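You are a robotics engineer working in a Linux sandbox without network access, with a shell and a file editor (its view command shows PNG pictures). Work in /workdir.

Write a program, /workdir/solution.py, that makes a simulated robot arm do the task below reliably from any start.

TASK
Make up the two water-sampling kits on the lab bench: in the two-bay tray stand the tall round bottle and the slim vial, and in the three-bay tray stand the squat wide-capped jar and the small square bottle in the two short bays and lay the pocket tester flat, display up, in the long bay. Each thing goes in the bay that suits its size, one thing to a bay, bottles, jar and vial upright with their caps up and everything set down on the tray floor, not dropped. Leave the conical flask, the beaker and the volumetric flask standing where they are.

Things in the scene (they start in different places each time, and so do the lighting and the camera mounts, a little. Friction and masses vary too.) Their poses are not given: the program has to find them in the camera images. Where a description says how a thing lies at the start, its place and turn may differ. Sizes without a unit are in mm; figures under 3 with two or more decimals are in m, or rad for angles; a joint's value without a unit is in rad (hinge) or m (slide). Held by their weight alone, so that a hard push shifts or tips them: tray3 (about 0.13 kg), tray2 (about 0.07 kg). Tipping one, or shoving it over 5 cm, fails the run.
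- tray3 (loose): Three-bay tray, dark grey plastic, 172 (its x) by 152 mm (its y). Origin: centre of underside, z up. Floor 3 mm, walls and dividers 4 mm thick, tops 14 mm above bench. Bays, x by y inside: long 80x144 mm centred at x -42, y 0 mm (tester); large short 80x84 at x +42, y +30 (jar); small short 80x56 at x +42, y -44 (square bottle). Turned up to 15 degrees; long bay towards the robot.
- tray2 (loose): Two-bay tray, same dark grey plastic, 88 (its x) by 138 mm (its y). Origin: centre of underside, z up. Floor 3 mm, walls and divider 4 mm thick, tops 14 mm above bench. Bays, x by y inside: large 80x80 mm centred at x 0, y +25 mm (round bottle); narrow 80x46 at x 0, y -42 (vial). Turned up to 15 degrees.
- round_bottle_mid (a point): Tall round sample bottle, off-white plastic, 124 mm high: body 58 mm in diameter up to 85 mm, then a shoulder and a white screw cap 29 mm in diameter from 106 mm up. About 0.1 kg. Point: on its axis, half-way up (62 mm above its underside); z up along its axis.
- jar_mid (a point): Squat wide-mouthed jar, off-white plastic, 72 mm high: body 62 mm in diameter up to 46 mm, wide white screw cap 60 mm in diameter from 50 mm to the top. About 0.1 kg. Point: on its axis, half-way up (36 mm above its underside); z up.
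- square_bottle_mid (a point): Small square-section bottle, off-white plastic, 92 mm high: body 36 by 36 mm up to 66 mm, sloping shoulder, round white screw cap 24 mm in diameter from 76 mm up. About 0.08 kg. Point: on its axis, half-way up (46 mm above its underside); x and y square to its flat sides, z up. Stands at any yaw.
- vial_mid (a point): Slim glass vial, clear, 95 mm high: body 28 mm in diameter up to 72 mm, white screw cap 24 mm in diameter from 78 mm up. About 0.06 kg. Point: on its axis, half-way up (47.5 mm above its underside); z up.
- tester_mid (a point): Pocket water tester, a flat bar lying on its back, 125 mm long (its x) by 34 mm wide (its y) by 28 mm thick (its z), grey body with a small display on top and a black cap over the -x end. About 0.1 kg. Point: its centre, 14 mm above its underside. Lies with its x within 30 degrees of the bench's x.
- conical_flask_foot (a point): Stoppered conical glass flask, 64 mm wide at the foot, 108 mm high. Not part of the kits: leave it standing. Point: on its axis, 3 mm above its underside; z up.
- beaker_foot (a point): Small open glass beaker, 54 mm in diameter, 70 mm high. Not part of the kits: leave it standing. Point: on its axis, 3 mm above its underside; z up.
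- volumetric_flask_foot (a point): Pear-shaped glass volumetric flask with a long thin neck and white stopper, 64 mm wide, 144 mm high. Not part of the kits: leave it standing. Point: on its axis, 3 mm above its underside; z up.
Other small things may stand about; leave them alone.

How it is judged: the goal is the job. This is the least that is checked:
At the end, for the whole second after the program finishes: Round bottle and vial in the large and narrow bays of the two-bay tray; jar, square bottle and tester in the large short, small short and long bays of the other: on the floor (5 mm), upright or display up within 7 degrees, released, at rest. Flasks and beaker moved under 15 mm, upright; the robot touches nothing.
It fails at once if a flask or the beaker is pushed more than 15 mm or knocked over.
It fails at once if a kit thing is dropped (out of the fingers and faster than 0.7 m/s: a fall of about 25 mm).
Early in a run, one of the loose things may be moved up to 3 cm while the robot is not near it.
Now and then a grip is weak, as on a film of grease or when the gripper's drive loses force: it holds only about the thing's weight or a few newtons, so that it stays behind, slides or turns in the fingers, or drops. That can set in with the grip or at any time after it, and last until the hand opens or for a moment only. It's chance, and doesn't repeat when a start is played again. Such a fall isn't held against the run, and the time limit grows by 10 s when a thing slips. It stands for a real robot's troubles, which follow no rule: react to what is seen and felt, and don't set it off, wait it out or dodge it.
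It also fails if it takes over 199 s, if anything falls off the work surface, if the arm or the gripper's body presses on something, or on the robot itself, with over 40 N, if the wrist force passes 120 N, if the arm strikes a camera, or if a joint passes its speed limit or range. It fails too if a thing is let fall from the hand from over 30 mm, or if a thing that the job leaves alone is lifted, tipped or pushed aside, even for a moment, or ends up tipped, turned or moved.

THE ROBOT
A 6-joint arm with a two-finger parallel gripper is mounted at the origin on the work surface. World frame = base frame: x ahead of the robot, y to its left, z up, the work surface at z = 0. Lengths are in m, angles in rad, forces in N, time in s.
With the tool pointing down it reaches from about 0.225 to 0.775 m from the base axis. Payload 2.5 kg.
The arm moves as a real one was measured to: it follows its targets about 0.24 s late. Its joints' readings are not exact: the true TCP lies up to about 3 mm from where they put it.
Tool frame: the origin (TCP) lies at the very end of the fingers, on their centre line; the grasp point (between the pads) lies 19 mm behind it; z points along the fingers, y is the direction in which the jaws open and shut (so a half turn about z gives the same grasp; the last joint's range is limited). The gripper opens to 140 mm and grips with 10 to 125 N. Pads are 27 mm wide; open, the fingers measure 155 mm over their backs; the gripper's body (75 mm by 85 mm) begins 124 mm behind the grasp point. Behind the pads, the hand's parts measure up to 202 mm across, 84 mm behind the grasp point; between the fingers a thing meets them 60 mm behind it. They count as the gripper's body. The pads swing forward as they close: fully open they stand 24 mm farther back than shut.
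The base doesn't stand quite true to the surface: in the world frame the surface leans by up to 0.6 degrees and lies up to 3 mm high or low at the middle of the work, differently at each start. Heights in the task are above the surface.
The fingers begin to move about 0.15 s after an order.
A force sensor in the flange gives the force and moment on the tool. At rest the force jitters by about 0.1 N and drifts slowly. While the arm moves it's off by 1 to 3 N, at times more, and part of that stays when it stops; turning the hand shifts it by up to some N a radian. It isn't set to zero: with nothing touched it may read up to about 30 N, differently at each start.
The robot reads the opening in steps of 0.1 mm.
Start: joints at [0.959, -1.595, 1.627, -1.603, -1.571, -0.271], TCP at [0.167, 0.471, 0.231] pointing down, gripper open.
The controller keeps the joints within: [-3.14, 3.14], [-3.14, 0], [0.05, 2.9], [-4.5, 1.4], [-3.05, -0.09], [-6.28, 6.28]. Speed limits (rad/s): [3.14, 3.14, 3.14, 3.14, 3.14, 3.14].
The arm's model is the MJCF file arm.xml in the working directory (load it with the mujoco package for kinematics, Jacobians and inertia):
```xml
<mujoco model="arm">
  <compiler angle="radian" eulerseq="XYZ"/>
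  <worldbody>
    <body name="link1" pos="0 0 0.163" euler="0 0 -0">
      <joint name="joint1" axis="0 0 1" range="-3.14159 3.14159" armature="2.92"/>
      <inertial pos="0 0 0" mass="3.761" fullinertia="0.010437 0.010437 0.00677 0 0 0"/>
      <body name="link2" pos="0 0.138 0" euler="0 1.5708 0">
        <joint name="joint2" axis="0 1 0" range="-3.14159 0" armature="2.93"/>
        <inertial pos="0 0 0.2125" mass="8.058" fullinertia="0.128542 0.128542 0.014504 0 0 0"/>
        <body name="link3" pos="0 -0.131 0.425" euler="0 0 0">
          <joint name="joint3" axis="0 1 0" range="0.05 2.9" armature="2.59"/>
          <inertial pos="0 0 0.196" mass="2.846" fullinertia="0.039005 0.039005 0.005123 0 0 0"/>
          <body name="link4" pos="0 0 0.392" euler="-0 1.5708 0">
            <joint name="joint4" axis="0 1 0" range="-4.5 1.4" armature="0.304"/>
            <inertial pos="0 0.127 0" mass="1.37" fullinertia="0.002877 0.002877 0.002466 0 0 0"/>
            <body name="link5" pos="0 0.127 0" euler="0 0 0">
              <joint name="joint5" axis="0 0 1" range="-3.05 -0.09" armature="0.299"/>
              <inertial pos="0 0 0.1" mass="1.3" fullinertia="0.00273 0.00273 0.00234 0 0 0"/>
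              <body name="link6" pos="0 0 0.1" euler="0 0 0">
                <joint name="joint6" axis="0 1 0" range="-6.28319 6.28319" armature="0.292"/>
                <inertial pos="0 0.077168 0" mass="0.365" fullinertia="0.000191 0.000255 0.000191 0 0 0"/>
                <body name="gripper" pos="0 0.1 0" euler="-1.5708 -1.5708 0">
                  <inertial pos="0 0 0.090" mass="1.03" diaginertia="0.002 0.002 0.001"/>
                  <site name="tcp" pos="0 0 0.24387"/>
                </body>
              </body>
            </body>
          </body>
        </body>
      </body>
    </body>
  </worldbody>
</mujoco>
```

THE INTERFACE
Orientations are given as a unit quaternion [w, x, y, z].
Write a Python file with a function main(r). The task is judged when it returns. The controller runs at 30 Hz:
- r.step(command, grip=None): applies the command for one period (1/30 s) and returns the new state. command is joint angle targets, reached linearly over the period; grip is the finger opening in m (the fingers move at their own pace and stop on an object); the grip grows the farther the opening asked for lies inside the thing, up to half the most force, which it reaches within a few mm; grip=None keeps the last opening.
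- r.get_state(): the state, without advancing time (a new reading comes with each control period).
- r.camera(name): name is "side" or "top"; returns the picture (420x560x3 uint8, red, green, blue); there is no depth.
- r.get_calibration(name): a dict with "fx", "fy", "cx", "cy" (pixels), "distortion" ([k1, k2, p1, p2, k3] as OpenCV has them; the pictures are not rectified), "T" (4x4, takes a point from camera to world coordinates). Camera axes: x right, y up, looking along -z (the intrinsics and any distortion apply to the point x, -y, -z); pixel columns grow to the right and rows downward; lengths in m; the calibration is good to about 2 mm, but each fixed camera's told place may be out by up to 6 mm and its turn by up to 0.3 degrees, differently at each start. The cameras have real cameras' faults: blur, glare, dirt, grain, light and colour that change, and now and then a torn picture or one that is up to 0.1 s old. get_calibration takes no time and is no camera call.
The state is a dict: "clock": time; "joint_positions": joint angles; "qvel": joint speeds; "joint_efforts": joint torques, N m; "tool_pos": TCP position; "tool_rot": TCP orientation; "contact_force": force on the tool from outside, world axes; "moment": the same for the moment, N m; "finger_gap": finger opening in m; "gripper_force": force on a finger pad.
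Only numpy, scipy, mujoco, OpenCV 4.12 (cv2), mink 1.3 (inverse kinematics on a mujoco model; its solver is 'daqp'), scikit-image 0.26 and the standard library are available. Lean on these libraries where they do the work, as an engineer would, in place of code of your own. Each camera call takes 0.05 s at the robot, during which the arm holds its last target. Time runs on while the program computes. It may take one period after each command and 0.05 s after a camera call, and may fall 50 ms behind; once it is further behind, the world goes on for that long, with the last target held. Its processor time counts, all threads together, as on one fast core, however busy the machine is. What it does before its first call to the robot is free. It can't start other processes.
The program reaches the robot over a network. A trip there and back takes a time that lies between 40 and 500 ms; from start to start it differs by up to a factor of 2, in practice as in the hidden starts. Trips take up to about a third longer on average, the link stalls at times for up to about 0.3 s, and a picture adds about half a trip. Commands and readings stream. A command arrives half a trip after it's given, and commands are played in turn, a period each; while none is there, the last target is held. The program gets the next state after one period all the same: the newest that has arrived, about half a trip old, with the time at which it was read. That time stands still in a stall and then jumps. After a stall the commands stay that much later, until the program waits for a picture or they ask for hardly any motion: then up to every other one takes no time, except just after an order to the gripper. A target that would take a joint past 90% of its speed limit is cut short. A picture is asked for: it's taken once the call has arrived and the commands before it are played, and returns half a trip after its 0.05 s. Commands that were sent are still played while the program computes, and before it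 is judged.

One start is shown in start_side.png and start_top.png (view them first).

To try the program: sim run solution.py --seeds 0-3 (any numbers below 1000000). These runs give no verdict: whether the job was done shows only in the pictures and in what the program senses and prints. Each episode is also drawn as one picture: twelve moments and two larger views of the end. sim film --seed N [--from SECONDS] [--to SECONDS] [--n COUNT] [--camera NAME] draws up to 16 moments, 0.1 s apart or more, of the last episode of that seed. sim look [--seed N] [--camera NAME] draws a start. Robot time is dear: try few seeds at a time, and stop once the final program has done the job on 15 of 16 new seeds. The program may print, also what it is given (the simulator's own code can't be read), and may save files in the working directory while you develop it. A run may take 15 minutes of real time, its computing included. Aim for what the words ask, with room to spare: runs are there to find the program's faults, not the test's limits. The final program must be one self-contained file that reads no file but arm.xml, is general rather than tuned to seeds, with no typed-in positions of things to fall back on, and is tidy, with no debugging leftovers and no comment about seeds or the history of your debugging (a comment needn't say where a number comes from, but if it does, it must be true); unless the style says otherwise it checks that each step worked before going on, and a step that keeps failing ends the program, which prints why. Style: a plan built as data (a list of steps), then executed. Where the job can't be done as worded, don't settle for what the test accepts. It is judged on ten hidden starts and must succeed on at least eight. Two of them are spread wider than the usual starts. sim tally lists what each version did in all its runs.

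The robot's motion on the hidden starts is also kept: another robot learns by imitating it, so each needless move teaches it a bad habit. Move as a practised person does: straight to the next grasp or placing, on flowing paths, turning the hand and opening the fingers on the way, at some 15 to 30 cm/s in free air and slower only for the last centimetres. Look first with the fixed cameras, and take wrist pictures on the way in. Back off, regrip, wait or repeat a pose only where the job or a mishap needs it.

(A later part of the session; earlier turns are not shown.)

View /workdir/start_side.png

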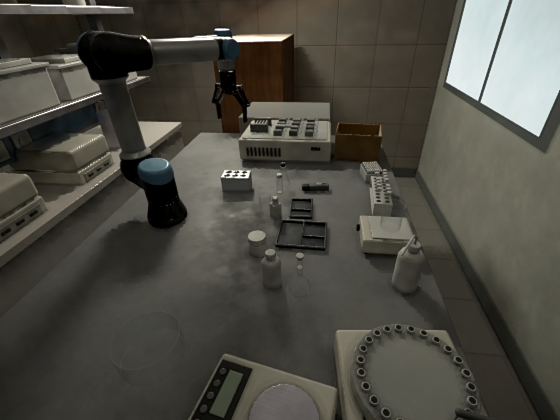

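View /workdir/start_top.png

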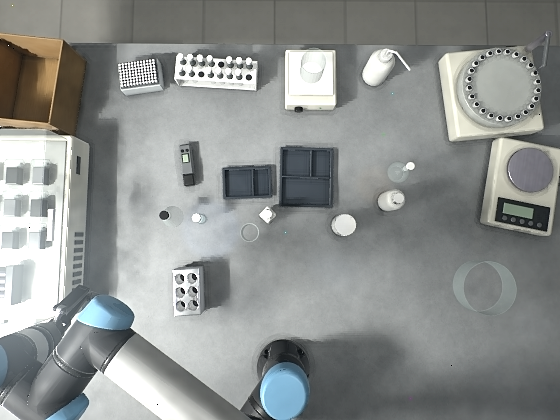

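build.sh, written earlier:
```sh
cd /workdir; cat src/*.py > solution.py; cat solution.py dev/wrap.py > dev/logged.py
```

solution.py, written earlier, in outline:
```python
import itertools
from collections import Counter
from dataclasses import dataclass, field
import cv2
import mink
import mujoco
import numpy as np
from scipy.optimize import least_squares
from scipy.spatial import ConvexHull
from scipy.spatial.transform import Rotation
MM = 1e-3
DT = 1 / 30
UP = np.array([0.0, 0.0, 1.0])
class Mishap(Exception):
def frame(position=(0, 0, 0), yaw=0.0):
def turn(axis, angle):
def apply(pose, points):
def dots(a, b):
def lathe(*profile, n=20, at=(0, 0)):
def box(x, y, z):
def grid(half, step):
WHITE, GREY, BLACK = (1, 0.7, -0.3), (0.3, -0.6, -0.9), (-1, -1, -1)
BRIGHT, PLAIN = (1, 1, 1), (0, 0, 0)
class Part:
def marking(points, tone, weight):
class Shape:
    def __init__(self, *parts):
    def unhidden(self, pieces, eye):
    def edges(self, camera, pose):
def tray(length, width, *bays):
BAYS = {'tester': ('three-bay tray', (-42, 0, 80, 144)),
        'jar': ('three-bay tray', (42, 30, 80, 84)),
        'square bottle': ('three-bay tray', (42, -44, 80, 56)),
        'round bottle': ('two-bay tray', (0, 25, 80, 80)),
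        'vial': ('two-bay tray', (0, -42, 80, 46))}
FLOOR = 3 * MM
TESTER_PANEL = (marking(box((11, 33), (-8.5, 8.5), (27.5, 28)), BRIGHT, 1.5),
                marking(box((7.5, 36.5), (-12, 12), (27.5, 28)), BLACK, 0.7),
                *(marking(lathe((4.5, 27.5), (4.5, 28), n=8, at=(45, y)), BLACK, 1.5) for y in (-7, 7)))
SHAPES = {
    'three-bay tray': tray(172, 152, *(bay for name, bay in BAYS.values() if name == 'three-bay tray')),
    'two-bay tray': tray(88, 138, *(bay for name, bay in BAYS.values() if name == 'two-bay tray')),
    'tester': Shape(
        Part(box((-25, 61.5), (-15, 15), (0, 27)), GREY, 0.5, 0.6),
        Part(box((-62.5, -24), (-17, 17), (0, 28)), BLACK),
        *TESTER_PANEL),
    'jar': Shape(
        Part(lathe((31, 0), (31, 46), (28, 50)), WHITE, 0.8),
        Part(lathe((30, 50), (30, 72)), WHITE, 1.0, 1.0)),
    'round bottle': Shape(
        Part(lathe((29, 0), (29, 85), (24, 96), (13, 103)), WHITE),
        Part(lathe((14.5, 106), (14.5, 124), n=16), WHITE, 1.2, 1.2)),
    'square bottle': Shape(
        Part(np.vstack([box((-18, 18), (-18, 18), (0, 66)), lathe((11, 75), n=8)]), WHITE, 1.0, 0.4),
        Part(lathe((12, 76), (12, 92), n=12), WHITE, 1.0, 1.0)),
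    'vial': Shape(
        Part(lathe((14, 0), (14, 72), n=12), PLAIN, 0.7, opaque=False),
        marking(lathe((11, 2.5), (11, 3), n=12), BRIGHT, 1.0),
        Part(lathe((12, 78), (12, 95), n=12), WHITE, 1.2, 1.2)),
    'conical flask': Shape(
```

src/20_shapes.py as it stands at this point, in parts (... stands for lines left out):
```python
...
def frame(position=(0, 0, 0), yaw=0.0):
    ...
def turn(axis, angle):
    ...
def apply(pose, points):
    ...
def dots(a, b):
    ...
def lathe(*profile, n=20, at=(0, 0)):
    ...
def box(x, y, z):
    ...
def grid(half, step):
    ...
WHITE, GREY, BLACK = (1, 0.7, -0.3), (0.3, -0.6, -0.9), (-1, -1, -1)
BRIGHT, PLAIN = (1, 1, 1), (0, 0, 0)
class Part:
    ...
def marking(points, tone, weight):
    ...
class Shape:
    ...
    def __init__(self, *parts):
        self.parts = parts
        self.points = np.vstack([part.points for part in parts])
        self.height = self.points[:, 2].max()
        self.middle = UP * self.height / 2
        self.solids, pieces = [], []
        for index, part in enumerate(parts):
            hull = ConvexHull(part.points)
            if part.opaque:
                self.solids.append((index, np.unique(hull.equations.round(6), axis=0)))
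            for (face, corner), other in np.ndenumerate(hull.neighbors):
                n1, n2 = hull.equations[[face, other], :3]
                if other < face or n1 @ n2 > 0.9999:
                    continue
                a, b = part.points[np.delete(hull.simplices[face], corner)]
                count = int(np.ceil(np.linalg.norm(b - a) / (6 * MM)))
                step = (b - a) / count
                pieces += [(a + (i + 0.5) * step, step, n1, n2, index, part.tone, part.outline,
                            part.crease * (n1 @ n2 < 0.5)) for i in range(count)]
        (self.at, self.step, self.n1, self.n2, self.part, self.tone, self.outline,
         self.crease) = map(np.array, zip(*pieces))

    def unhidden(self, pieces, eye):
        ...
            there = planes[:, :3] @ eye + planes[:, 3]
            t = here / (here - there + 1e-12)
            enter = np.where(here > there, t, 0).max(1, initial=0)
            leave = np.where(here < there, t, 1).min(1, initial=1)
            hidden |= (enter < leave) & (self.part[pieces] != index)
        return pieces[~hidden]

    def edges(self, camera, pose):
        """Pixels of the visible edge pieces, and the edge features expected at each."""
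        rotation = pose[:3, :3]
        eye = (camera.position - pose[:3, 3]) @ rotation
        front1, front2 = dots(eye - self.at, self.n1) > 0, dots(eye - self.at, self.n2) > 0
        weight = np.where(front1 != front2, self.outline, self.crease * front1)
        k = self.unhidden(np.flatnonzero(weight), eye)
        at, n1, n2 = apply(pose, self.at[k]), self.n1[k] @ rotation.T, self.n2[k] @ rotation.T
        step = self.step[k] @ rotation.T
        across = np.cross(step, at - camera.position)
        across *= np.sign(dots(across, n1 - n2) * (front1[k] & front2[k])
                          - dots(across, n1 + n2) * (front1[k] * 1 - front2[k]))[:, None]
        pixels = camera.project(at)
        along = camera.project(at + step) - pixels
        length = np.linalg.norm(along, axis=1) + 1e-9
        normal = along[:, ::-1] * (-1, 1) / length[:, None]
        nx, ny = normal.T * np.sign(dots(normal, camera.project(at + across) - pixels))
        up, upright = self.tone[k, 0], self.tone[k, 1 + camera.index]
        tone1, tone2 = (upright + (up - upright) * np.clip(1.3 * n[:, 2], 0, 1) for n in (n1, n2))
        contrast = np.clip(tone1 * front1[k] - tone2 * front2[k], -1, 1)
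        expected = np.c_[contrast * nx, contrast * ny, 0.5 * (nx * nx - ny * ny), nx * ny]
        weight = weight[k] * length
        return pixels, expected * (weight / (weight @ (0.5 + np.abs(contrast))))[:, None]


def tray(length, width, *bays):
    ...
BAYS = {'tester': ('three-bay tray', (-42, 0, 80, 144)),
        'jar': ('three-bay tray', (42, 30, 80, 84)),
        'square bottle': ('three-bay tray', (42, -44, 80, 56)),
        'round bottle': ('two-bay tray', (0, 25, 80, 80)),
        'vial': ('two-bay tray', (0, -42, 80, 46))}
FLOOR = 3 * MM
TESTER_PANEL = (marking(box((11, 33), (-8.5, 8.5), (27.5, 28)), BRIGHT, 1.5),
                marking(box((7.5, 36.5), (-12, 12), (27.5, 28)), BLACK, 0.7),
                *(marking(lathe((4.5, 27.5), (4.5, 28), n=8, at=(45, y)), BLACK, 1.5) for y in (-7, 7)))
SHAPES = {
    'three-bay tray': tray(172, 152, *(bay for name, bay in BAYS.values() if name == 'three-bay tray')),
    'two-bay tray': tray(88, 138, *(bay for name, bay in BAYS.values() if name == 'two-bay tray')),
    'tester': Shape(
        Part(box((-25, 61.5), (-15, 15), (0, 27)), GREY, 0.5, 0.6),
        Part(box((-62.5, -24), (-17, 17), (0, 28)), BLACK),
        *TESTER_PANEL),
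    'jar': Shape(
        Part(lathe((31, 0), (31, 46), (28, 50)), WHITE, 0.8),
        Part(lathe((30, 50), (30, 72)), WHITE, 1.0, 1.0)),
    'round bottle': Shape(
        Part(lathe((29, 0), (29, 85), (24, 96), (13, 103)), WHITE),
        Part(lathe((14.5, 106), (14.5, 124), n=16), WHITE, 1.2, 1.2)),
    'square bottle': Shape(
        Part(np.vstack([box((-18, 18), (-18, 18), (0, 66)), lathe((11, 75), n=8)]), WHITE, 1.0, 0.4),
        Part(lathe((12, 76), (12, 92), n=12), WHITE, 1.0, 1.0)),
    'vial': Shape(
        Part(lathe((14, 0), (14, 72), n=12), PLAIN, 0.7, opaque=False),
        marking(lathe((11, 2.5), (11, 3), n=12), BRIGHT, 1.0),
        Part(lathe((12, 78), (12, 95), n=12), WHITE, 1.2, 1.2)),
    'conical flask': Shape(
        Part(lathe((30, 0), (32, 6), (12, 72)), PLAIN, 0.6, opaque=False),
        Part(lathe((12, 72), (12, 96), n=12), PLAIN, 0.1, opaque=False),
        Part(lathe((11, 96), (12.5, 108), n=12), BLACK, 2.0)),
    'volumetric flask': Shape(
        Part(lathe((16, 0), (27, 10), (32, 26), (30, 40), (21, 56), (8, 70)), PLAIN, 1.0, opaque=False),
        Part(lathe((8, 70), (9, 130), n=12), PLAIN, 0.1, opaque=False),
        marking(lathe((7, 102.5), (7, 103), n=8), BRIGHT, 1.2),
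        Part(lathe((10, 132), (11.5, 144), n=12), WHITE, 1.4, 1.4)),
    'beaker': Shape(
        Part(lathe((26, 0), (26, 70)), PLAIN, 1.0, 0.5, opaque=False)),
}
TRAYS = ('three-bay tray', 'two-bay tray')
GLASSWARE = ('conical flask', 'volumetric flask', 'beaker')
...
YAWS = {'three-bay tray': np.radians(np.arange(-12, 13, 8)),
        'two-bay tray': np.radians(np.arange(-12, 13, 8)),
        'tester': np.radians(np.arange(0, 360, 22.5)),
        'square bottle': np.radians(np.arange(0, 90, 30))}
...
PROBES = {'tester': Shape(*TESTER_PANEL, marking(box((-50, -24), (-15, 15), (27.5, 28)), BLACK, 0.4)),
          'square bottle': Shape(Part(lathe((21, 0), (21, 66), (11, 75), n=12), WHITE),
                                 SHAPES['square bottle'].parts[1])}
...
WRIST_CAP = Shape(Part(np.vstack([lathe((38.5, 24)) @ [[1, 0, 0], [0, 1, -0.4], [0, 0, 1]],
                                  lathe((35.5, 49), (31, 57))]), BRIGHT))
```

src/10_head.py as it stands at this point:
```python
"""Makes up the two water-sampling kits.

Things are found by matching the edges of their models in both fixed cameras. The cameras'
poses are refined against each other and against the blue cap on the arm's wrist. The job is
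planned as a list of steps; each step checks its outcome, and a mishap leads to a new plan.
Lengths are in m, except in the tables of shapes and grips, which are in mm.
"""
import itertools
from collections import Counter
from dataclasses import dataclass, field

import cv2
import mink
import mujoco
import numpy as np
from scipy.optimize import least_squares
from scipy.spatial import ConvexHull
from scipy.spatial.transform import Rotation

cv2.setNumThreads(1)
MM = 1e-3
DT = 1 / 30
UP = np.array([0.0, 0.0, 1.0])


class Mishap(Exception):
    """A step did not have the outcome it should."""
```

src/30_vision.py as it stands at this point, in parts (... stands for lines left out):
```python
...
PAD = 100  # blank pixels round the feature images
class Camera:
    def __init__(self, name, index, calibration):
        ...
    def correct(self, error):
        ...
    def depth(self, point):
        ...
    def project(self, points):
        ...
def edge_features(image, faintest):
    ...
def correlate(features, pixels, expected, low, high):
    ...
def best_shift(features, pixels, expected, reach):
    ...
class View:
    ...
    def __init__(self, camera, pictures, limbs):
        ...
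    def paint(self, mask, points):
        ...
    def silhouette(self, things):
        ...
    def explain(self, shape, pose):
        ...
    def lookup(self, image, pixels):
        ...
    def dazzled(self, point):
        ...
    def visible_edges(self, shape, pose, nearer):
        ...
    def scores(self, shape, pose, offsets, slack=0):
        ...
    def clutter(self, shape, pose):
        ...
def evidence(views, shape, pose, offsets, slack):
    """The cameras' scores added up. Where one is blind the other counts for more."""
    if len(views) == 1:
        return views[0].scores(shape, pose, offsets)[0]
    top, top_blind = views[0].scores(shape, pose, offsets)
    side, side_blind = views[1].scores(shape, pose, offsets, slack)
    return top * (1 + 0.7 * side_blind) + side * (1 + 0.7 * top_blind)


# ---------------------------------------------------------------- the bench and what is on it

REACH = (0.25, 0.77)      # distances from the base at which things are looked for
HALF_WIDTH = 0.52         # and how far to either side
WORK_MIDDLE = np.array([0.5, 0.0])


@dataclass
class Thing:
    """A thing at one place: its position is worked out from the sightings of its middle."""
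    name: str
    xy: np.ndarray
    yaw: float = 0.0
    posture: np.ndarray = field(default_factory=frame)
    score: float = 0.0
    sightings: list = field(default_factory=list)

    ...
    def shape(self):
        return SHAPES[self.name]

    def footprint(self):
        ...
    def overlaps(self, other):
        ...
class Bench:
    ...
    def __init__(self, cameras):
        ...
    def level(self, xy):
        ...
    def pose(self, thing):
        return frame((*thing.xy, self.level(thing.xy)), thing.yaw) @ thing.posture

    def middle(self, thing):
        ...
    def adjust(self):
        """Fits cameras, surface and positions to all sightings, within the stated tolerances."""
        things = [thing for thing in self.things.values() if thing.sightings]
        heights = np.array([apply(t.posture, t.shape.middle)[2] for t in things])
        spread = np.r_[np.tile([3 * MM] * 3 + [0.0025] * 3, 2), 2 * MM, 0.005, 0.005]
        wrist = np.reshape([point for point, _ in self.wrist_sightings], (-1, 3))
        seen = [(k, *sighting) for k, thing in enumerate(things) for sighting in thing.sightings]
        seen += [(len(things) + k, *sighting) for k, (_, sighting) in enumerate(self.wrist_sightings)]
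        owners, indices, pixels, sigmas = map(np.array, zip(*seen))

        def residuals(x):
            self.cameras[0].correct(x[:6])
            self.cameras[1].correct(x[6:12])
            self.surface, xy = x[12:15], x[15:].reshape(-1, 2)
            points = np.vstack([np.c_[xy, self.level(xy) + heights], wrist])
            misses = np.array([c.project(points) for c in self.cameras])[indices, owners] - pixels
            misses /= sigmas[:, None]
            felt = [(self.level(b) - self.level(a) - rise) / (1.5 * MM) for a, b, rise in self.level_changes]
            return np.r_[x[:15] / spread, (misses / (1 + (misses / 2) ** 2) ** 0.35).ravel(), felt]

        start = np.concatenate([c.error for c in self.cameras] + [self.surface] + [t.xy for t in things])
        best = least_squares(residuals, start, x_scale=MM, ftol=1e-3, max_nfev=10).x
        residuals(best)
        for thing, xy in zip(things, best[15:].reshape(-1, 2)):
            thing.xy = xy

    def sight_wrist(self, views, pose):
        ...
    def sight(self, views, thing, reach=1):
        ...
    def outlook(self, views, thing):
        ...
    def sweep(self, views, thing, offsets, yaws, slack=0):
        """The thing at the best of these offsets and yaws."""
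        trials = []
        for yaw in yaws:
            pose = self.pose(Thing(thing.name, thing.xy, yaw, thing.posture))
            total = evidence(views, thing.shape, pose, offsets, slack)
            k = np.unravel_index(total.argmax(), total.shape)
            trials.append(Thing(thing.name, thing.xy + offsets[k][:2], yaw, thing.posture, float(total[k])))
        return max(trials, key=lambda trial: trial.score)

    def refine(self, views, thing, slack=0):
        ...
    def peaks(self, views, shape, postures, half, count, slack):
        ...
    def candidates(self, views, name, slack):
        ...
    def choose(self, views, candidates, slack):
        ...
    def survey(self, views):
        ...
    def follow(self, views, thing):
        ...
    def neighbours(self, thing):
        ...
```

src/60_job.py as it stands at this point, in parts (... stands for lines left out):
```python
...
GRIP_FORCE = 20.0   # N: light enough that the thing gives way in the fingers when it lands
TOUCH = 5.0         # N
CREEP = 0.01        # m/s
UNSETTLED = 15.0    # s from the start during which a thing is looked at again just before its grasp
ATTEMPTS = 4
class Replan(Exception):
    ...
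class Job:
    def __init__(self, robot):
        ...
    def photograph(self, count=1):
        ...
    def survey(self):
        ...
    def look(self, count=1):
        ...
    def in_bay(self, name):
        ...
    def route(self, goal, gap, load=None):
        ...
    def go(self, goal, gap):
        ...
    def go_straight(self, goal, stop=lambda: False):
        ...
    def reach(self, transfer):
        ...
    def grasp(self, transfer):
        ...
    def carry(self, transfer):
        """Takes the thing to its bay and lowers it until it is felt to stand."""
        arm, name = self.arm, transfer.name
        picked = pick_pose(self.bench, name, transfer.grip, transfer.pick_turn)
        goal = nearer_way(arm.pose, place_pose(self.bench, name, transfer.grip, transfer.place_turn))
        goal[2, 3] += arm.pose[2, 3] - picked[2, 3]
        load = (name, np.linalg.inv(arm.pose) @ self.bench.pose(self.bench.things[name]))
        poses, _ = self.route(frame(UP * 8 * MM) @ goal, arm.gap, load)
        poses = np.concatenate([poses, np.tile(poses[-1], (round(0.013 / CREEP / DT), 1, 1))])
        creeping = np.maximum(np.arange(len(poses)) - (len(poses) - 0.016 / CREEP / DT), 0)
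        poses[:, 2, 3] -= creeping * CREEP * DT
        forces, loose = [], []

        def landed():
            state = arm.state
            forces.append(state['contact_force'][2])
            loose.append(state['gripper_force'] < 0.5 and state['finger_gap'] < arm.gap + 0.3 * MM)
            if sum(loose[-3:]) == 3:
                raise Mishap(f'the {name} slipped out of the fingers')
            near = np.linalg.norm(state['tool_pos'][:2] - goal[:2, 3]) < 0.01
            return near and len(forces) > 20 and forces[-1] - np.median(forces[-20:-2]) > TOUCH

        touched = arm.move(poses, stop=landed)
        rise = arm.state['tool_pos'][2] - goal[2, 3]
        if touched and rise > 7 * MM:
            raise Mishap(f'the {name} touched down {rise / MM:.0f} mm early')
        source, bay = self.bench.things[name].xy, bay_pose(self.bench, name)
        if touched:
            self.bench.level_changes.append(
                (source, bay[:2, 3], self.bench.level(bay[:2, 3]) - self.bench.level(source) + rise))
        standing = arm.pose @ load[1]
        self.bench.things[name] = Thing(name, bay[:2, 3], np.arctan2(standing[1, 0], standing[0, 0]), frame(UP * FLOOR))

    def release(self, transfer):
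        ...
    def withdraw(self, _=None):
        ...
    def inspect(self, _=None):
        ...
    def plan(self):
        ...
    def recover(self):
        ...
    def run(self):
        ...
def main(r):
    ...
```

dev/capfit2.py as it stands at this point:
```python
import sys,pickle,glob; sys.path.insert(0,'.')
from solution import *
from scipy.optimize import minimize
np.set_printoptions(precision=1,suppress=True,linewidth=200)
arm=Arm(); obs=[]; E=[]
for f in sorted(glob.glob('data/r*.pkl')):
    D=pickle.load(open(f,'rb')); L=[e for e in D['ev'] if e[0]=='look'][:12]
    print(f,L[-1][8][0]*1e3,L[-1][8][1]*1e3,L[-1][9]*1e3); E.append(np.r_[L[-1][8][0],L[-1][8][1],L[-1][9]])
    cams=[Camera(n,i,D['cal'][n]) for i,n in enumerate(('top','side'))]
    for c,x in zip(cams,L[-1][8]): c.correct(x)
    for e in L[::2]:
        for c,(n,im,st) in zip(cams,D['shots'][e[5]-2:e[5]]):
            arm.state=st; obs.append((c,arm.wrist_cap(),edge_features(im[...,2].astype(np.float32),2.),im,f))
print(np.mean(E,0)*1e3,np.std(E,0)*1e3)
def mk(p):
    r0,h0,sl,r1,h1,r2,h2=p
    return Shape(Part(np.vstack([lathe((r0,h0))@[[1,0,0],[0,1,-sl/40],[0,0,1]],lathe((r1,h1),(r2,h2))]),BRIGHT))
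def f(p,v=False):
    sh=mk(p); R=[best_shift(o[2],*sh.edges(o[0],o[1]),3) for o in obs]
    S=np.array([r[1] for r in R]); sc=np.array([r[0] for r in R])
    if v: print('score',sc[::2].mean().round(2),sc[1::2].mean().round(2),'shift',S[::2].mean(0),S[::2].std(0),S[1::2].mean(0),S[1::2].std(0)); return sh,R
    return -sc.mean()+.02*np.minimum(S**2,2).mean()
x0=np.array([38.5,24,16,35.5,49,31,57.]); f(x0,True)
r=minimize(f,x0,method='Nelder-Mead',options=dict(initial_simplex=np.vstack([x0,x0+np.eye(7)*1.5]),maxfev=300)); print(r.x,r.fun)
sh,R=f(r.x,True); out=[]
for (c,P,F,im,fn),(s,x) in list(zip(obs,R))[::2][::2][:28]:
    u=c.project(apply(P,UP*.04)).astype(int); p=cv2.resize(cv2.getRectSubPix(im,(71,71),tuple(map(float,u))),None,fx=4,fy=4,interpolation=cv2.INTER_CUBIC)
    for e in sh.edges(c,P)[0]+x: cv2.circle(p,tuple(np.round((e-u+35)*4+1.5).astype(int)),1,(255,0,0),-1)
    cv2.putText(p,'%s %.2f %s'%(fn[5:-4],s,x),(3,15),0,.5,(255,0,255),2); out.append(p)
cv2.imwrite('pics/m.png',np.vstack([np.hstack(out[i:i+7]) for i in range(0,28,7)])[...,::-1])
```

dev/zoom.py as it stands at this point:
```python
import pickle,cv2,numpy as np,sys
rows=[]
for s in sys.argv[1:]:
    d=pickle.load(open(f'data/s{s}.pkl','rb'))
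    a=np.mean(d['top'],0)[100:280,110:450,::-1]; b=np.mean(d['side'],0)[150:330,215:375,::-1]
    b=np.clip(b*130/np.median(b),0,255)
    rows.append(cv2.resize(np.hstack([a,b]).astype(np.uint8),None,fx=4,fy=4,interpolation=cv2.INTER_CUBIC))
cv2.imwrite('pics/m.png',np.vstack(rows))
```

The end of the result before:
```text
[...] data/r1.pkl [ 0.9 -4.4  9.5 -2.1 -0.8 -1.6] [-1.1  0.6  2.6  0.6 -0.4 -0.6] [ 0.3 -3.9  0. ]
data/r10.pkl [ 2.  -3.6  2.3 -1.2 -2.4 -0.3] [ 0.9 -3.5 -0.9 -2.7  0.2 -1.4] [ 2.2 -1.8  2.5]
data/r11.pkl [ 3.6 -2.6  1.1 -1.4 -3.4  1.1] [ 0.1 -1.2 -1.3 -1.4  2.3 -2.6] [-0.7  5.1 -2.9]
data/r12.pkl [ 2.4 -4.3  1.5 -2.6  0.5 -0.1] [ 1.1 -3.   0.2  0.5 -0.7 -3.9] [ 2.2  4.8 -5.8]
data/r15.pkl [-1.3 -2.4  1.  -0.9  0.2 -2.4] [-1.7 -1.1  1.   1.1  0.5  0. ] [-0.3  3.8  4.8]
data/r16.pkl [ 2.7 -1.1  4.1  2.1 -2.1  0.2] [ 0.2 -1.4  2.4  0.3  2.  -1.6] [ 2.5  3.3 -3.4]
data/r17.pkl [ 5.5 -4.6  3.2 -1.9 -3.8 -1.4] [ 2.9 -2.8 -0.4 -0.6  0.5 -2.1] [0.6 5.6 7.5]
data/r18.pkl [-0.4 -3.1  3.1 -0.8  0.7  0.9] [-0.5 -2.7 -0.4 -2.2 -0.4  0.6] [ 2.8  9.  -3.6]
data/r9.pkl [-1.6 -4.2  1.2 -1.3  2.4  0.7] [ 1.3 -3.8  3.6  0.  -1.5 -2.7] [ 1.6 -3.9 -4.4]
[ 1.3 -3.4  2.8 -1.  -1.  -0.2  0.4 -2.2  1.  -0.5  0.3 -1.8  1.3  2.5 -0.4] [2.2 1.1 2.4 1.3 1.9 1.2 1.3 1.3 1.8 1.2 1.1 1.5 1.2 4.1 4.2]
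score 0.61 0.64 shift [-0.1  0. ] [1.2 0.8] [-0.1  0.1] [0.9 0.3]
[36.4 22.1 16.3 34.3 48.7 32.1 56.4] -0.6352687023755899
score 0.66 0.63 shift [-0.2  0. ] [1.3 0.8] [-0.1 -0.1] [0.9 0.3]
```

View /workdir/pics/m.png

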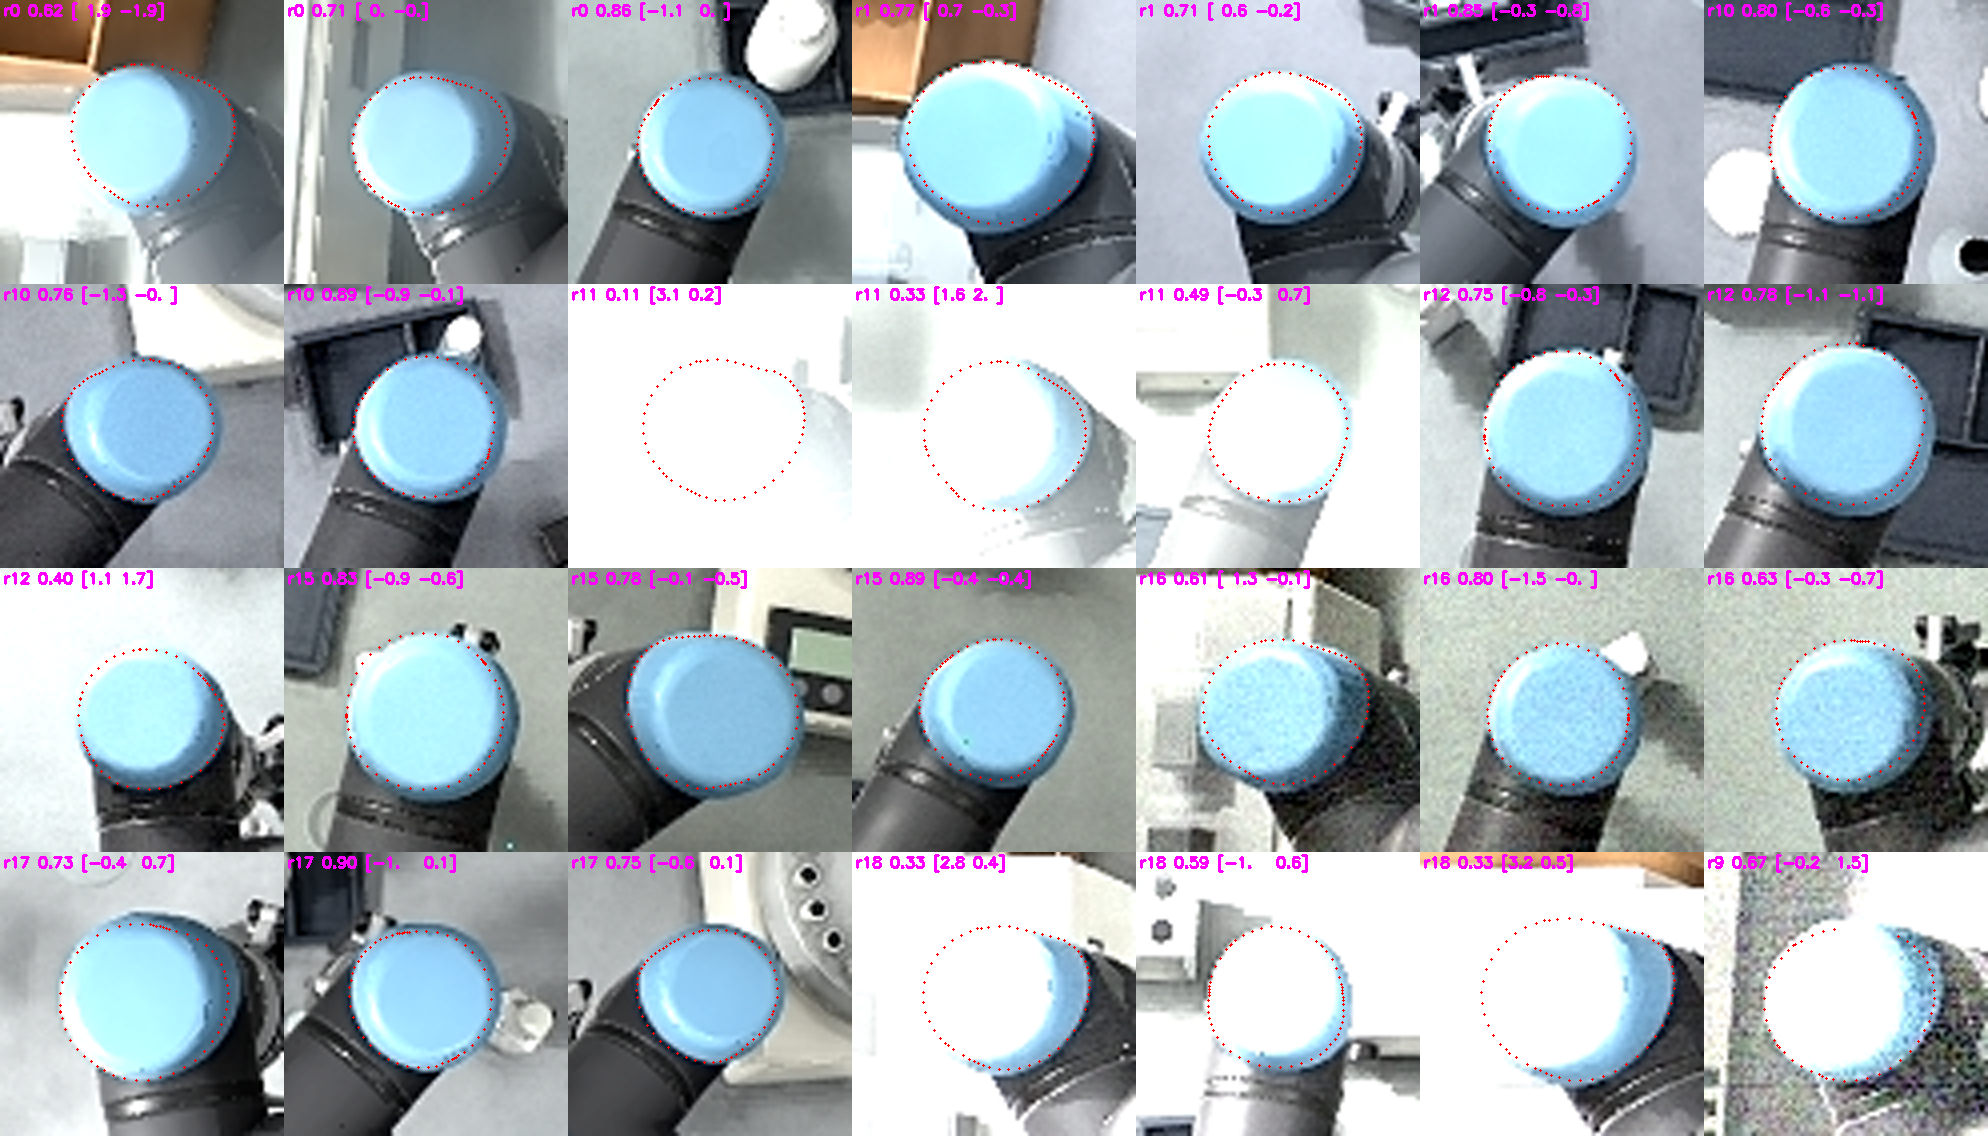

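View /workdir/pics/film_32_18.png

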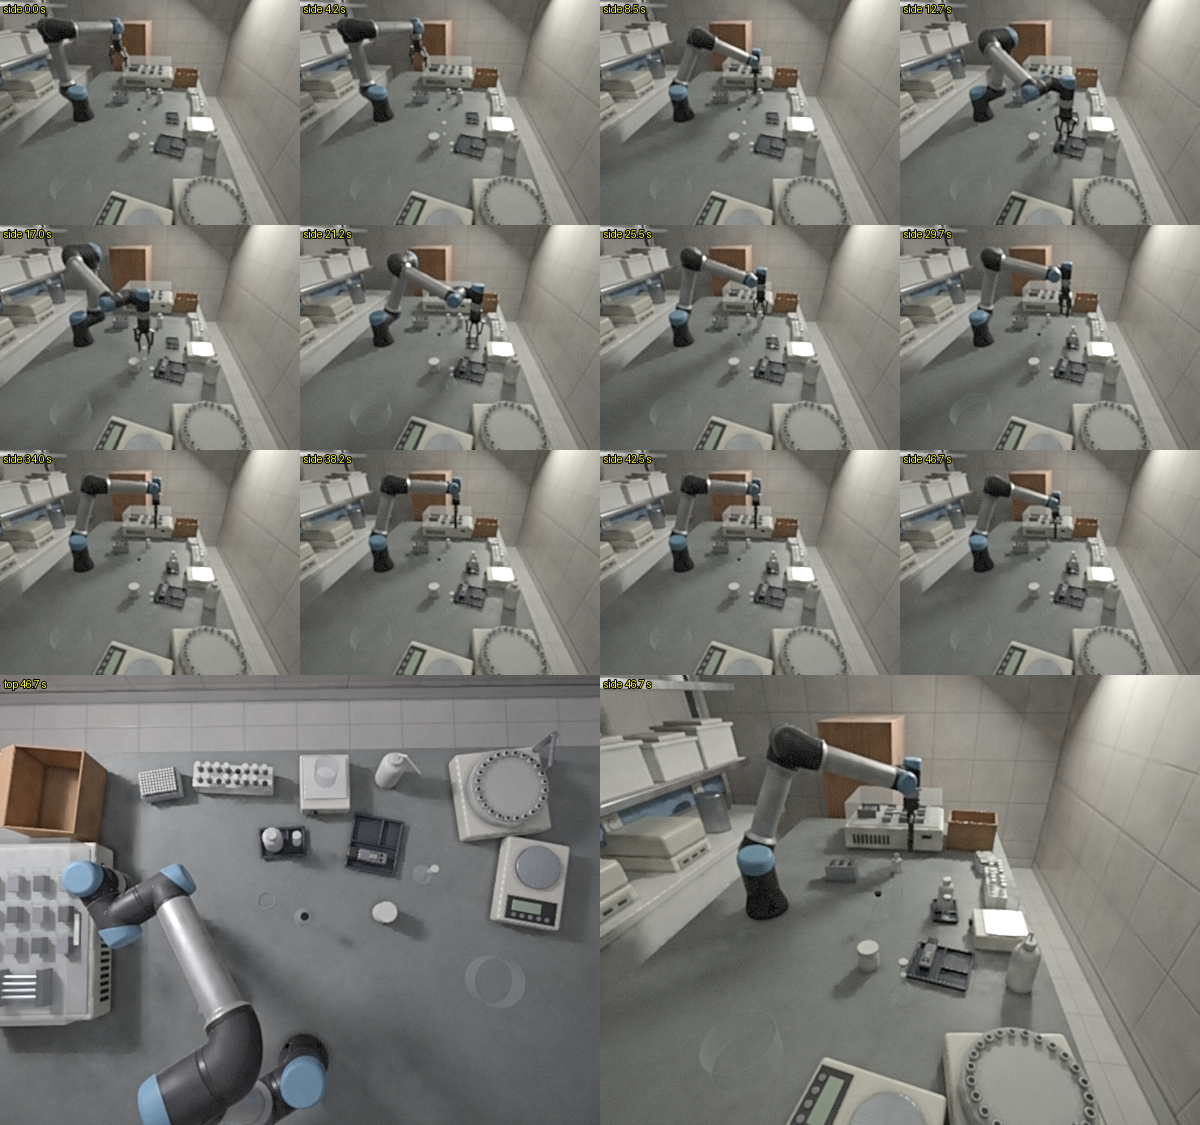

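```bash
cd /workdir; export OMP_NUM_THREADS=1 OPENBLAS_NUM_THREADS=1; python - <<'E'
s=open('src/20_shapes.py').read()
s=s.replace('''    def edges(self, camera, pose):
        """Pixels of the visible edge pieces, and the edge features expected at each."""''','''    def on_any_ground(self):
        """The same shape, expected to be neither lighter nor darker than what is behind it."""
        shape = copy.copy(self)
        shape.on_bench = False
        return shape

    def edges(self, camera, pose):
        """Pixels of the visible edge pieces, and the edge features expected at each."""''')
s=s.replace('''        expected = np.c_[''','''        contrast *= self.on_bench | (front1[k] & front2[k]) | self.inlaid[k]
        expected = np.c_[''')
s=s.replace("        self.solids, pieces = [], []\n","        self.on_bench = True\n        self.solids, pieces = [], []\n")
s=s.replace('''part.crease * (n1 @ n2 < 0.5)) for''','''part.crease * (n1 @ n2 < 0.5), not part.opaque) for''')
s=s.replace("         self.crease) = map","         self.crease, self.inlaid) = map")
open('src/20_shapes.py','w').write(s)
s=open('src/10_head.py').read().replace("import itertools","import copy\nimport itertools"); open('src/10_head.py','w').write(s)
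s=open('src/30_vision.py').read()
s=s.replace('''        return SHAPES[self.name]

''','''        return SHAPES[self.name].on_any_ground() if self.floor else SHAPES[self.name]

''',1)
s=s.replace("    sightings: list = field(default_factory=list)\n","    floor: float = 0.0  # the thickness of the tray floor under it\n    score: float = 0.0\n    sightings: list = field(default_factory=list)\n").replace("    score: float = 0.0\n    floor","    floor")
s=s.replace("self.level(thing.xy)), thing.yaw)","self.level(thing.xy) + thing.floor), thing.yaw)")
s=s.replace("apply(t.posture, t.shape.middle)[2] for","apply(t.posture, t.shape.middle)[2] + t.floor for")
s=s.replace("self.pose(Thing(thing.name, thing.xy, yaw, thing.posture))","self.pose(replace(thing, yaw=yaw))")
s=s.replace("Thing(thing.name, thing.xy + offsets[k][:2], yaw, thing.posture, float(total[k]))","replace(thing, xy=thing.xy + offsets[k][:2], yaw=yaw, score=float(total[k]), sightings=[])")
open('src/30_vision.py','w').write(s)
s=open('src/10_head.py').read().replace("dataclass, field","dataclass, field, replace"); open('src/10_head.py','w').write(s)
s=open('src/60_job.py').read().replace("standing[0, 0]), frame(UP * FLOOR))","standing[0, 0]), floor=FLOOR)"); open('src/60_job.py','w').write(s)
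E
bash dev/build.sh
cat > dev/handeye.py <<'E'
import sys,pickle,glob,os,copy; sys.path.insert(0,'.')
import solution as S
from solution import *
from multiprocessing import Pool
np.set_printoptions(precision=1,suppress=True,linewidth=200)
def collect(f):
    "survey sightings, and top/side sightings of placed things with the hand pose at their release"
    c=f.replace('data/r','/tmp/he')
    if os.path.exists(c): return pickle.load(open(c,'rb'))
    D=pickle.load(open(f,'rb')); arm=Arm(); cams=[Camera(n,i,D['cal'][n]) for i,n in enumerate(('top','side'))]
    def views(k,cnt=1):
        arm.state=D['shots'][k-1][2]; L=arm.limbs()
        return [View(c,[x[1] for x in D['shots'][k-2*cnt:k] if x[0]==c.name],L) for c in cams]
    b=Bench(cams); b.survey(views(6,3)); base=copy.deepcopy(b); placed={}; truth={}; looks=[]
    for i,e in enumerate(D['ev']):
        if e[0]!='look': continue
        v=views(e[5]); nxt=D['ev'][i+1]; looks.append((arm.state,[x[1] for x in D['shots'][e[5]-2:e[5]]]))
        for c,x in zip(cams,e[8]): c.correct(x)
        b.surface=e[9]
        for n,P in e[7].items(): b.things[n]=Thing(n,P[:2,3],np.arctan2(P[1,0],P[0,0]),floor=FLOOR*(n in placed))
        for n in placed:
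            sg=[s for s in b.sight(v,b.things[n],2) if s[0]==0 and s[2]<.5]
            if sg: truth.setdefault(n,[]).append(sg[0][1])
        if nxt[0]=='release': placed[nxt[6]]=arm.tool_pose(arm.state['joint_positions'])
    out=(base,looks,[(n,placed[n],np.median(truth[n],0)) for n in truth]); pickle.dump(out,open(c,'wb')); return out
def err(b,truth):
    R=[]
    for n,H,px in truth:
        c=b.cameras[0]; ray=c.axes@np.r_[(px-c.centre)/c.focal,1]; z=b.level(H[:2,3])+FLOOR+SHAPES[n].middle[2]
        p=c.position+ray*(z-c.position[2])/ray[2]; R.append(np.r_[H[:2,1],(p-H[:3,3])[:2]@H[:2,1]*1e3])
    return R
def report(tag,R):
    R=np.array(R); m=np.linalg.lstsq(R[:,:2],R[:,2],rcond=None)[0]; X=np.abs(R[:,0])>.7
    print('%-26s bias'%tag,m,'rms x %.1f y %.1f max %.1f (n=%d,%d) unbiased %.1f'%(np.sqrt((R[X,2]**2).mean()),np.sqrt((R[~X,2]**2).mean()),np.abs(R[:,2]).max(),X.sum(),(~X).sum(),(R[:,2]-R[:,:2]@m).std()))
FILES=sorted(glob.glob('data/r*.pkl'))
def links(st):
    arm.configuration.update(st['joint_positions']); d=arm.configuration.data; out={}
    for n in('link4','link5','link6'):
        P=frame(d.body(n).xpos); P[:3,:3]=d.body(n).xmat.reshape(3,3); out[n]=P
    return out
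arm=Arm()
def evaluate(tag,fn,DATA):
    R1,R2,E=[],[],[]
    for base,looks,truth in DATA:
        b=copy.deepcopy(base)
        for k,(st,ims) in enumerate(looks[:12]):
            if np.abs(st['qvel']).max()<.02:
                arm.state=st
                for c,im in zip(b.cameras,ims): b.wrist_sightings+=fn(c,im.astype(np.float32),st)
            if k==1: b.adjust(); R1+=err(b,truth)
        b.adjust(); R2+=err(b,truth); E.append(np.r_[b.cameras[0].error,b.cameras[1].error,b.surface])
    report(tag+' 2 looks',R1); report(tag+' all',R2); print('     mean',np.mean(E,0)*1e3)
def capfn(chan,shape=None,fl=2.,cams=(0,1)):
    def fn(c,im,st):
        if c.index not in cams: return []
        P=arm.wrist_cap(); s,sh=best_shift(edge_features(chan(im).astype(np.float32),fl),*(shape or WRIST_CAP).edges(c,P),8); p=apply(P,UP*.045)
        return [(p,(c.index,c.project(p)+sh,.45/s**2))] if s>.35 else []
    return fn
def mask(im):
    w=im/np.median(im[::8,::8],(0,1))*np.median(im[::8,::8])
    return np.maximum(np.clip(((w[...,2]-w[...,0])/(w[...,2]+25)-.08)/.15,0,1),np.clip((im[...,2]-235)/15,0,1))
if __name__=='__main__':
    DATA=Pool(4).map(collect,FILES)
    evaluate('none',lambda *a:[],DATA)
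    evaluate('blue',capfn(lambda im:im[...,2]),DATA)
    evaluate('mask',capfn(mask,fl=.03),DATA)
    evaluate('mask top',capfn(mask,fl=.03,cams=(0,)),DATA)
    evaluate('mask side',capfn(mask,fl=.03,cams=(1,)),DATA)
E
python dev/handeye.py
```

```text
multiprocessing.pool.RemoteTraceback: 
"""
Traceback (most recent call last):
  File "/workdir/dev/handeye.py", line 25, in collect
    out=(base,looks,[(n,placed[n],np.median(truth[n],0)) for n in truth]); pickle.dump(out,open(c,'wb')); return out
                                                                                           ~~~~^^^^^^^^
TypeError: expected str, bytes or os.PathLike object, not Camera
"""

The above exception was the direct cause of the following exception:

Traceback (most recent call last):
  File "/workdir/dev/handeye.py", line 63, in <module>
    DATA=Pool(4).map(collect,FILES)
TypeError: expected str, bytes or os.PathLike object, not Camera
```

```bash
cd /workdir; export OMP_NUM_THREADS=1 OPENBLAS_NUM_THREADS=1; sed -i "s/c=f.replace('data/cf=f.replace('data/; s/os.path.exists(c): return pickle.load(open(c,/os.path.exists(cf): return pickle.load(open(cf,/; s/open(c,'wb')/open(cf,'wb')/" dev/handeye.py; python dev/handeye.py
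```

```text
none 2 looks               bias [-0.3  2. ] rms x 2.2 y 3.9 max 6.9 (n=34,2) unbiased 2.1
none all                   bias [-0.3  2. ] rms x 2.2 y 3.9 max 6.9 (n=34,2) unbiased 2.1
     mean [ 0.2 -0.3  0.4 -0.4 -0.4  0.7 -0.2  0.3 -0.   0.1  0.3 -0.6 -0.2  0.3  0.9]
blue 2 looks               bias [1.4 0.9] rms x 2.7 y 0.9 max 7.0 (n=34,2) unbiased 2.3
blue all                   bias [ 2.1 -2.3] rms x 3.4 y 1.8 max 7.7 (n=34,2) unbiased 2.2
     mean [ 1.2 -3.2  3.  -1.1 -1.  -0.5  0.3 -1.6  0.8 -0.6  0.  -1.6  1.3  0.6 -1.2]
mask 2 looks               bias [2.4 1.9] rms x 2.8 y 1.5 max 5.5 (n=34,2) unbiased 1.9
mask all                   bias [ 3.1 -2.1] rms x 3.8 y 2.5 max 5.4 (n=34,2) unbiased 1.7
     mean [ 2.  -2.1  3.6 -0.5 -1.6 -0.2  1.4 -2.3  2.5  0.5 -0.4 -2.1  2.1  0.3  0.2]
mask top 2 looks           bias [2.  1.4] rms x 3.2 y 1.1 max 6.4 (n=34,2) unbiased 2.6
mask top all               bias [ 3.  -2.5] rms x 3.9 y 3.0 max 5.9 (n=34,2) unbiased 1.9
     mean [ 2.2 -2.   3.2 -1.  -1.2  0.   1.3 -0.8 -0.1 -0.2 -0.4 -1.7  0.4  0.6 -1. ]
mask side 2 looks          bias [1.7 3.6] rms x 1.9 y 4.1 max 5.0 (n=34,2) unbiased 1.6
mask side all              bias [2.6 3.2] rms x 2.7 y 3.6 max 5.4 (n=34,2) unbiased 1.8
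     mean [ 1.4  0.5  1.2  0.3 -1.5  0.2  1.5 -0.9  1.7  0.9  0.  -1.9  0.5 -0.   2.3]
```

```bash
cd /workdir; export OMP_NUM_THREADS=1 OPENBLAS_NUM_THREADS=1; cat > dev/he2.py <<'E'
import sys; sys.path.insert(0,'dev')
from handeye import *
from scipy.optimize import minimize
DATA=Pool(4).map(collect,FILES); obs=[]
for k,(base,looks,truth) in enumerate(DATA):
    for st,ims in looks[:12]:
        arm.state=st
        for c,im in zip(base.cameras,ims):
            F=edge_features(mask(im.astype(np.float32)).astype(np.float32),.03); P=arm.wrist_cap()
            s,sh=best_shift(F,*WRIST_CAP.edges(c,P),8)
            if s>.45: 
                c2=copy.deepcopy(c); c2.centre=c2.centre+sh; obs.append((c2,P,F,im,k,c))
def mk(p):
    r0,h0,sl,r1,h1,r2,h2=p[:7]
    return Shape(Part(np.vstack([lathe((r0,h0))@[[1,0,0],[0,1,-sl/40],[0,0,1]],lathe((r1,h1),(r2,h2),at=(0,p[7]))]),BRIGHT))
def f(p):
    sh=mk(p); return -np.mean([best_shift(o[2],*sh.edges(o[0],o[1]),3)[0] for o in obs[::3]])+.01*(p[6]-57)**2
x0=np.array([38.5,24,16,35.5,49,31,57.,0]); print(f(x0))
r=minimize(f,x0,method='Nelder-Mead',options=dict(initial_simplex=np.vstack([x0,x0+np.eye(8)*1.5]),maxfev=400)); print(r.x,r.fun)
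sh=mk(r.x); meas=[]; out=[]
for c2,P,F,im,k,c in obs:
    s,x=best_shift(F,*sh.edges(c2,P),3); meas.append((k,c.index,P,c2.project(apply(P,UP*.045))+x,s))
    if c.index==0:
        u=c2.project(apply(P,UP*.04)).astype(int); p=cv2.resize(cv2.getRectSubPix(im,(71,71),tuple(map(float,u))),None,fx=4,fy=4,interpolation=cv2.INTER_CUBIC)
        for e in sh.edges(c2,P)[0]+x: cv2.circle(p,tuple(np.round((e-u+35)*4+1.5).astype(int)),1,(255,0,0),-1)
        cv2.putText(p,'%d %.2f'%(k,s),(3,15),0,.5,(255,0,255),2); out.append(p)
out=out[::3]; cv2.imwrite('pics/m.png',np.vstack([np.hstack(out[i:i+7]) for i in range(0,28,7)])[...,::-1])
pickle.dump(meas,open('/tmp/meas.pkl','wb'))
# joint fit: marker offset + per-run camera errors
def res(x):
    R=[]
    for k,(base,_,truth) in enumerate(DATA):
        e=x[3+12*k:15+12*k]; base.cameras[0].correct(e[:6]); base.cameras[1].correct(e[6:]); R.append(e/np.tile([.003]*3+[.002]*3,2))
    for k,i,P,px,s in meas: R.append((DATA[k][0].cameras[i].project(apply(P,UP*.045+x[:3]))-px)/.6)
    return np.concatenate(R)
q=least_squares(res,np.zeros(3+12*len(DATA)),x_scale=1e-3,loss='soft_l1'); print('offset',q.x[:3]*1e3); r_=res(q.x)[12*len(DATA):].reshape(-1,2)*.6
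I=np.array([m[1] for m in meas]); print(r_[I==0].std(0),r_[I==1].std(0)); print(q.x[3:].reshape(-1,12)*1e3)
E
python dev/he2.py
```

View /workdir/pics/m.png

```text
-0.7548692266683321
[40.3 23.8 14.7 37.2 48.9 32.1 57.2  0.7] -0.8138031183972767
offset [-0.3 -3.9 -2.7]
[0.4 0.3] [0.2 0.2]
[[-1.9 -0.5 -1.9 -0.6  0.6  3.2 -0.2  2.4  2.9 -0.  -0.7 -0.8]
 [ 1.3 -4.1  3.5 -0.9 -0.8 -0.9 -0.2  0.6  1.6  1.7 -0.1  1.6]
 [ 0.5 -0.6  2.1 -1.1 -0.7  1.2 -1.2 -3.3 -3.  -0.7  0.3 -1.3]
 [ 4.3 -1.1 -1.9 -0.4 -0.8  1.4 -0.3 -0.4 -1.4 -2.   0.4 -1.7]
 [-0.2 -2.7  1.4 -1.4 -0.4 -0.1  1.6 -1.8  0.1  0.7  0.2 -2.7]
 [-2.   0.2 -2.8 -0.2  0.4 -1.  -0.5 -1.3  0.6  0.8 -0.   1.3]
 [ 3.2  2.3 -1.   0.7 -0.6 -0.3 -0.6  1.8  1.2  1.1  0.6 -0.4]
 [ 3.6 -2.5  1.5 -1.5 -1.9  0.9  0.6  0.4 -2.   0.3 -0.4 -0.4]
 [-1.  -1.1  0.3 -0.4  0.4  0.1 -0.2 -0.4 -1.1 -1.4 -0.3  0.6]
 [-4.7 -3.  -2.4 -1.2  0.6  1.9  1.  -0.5  2.8 -0.2 -0.1 -3. ]]
```

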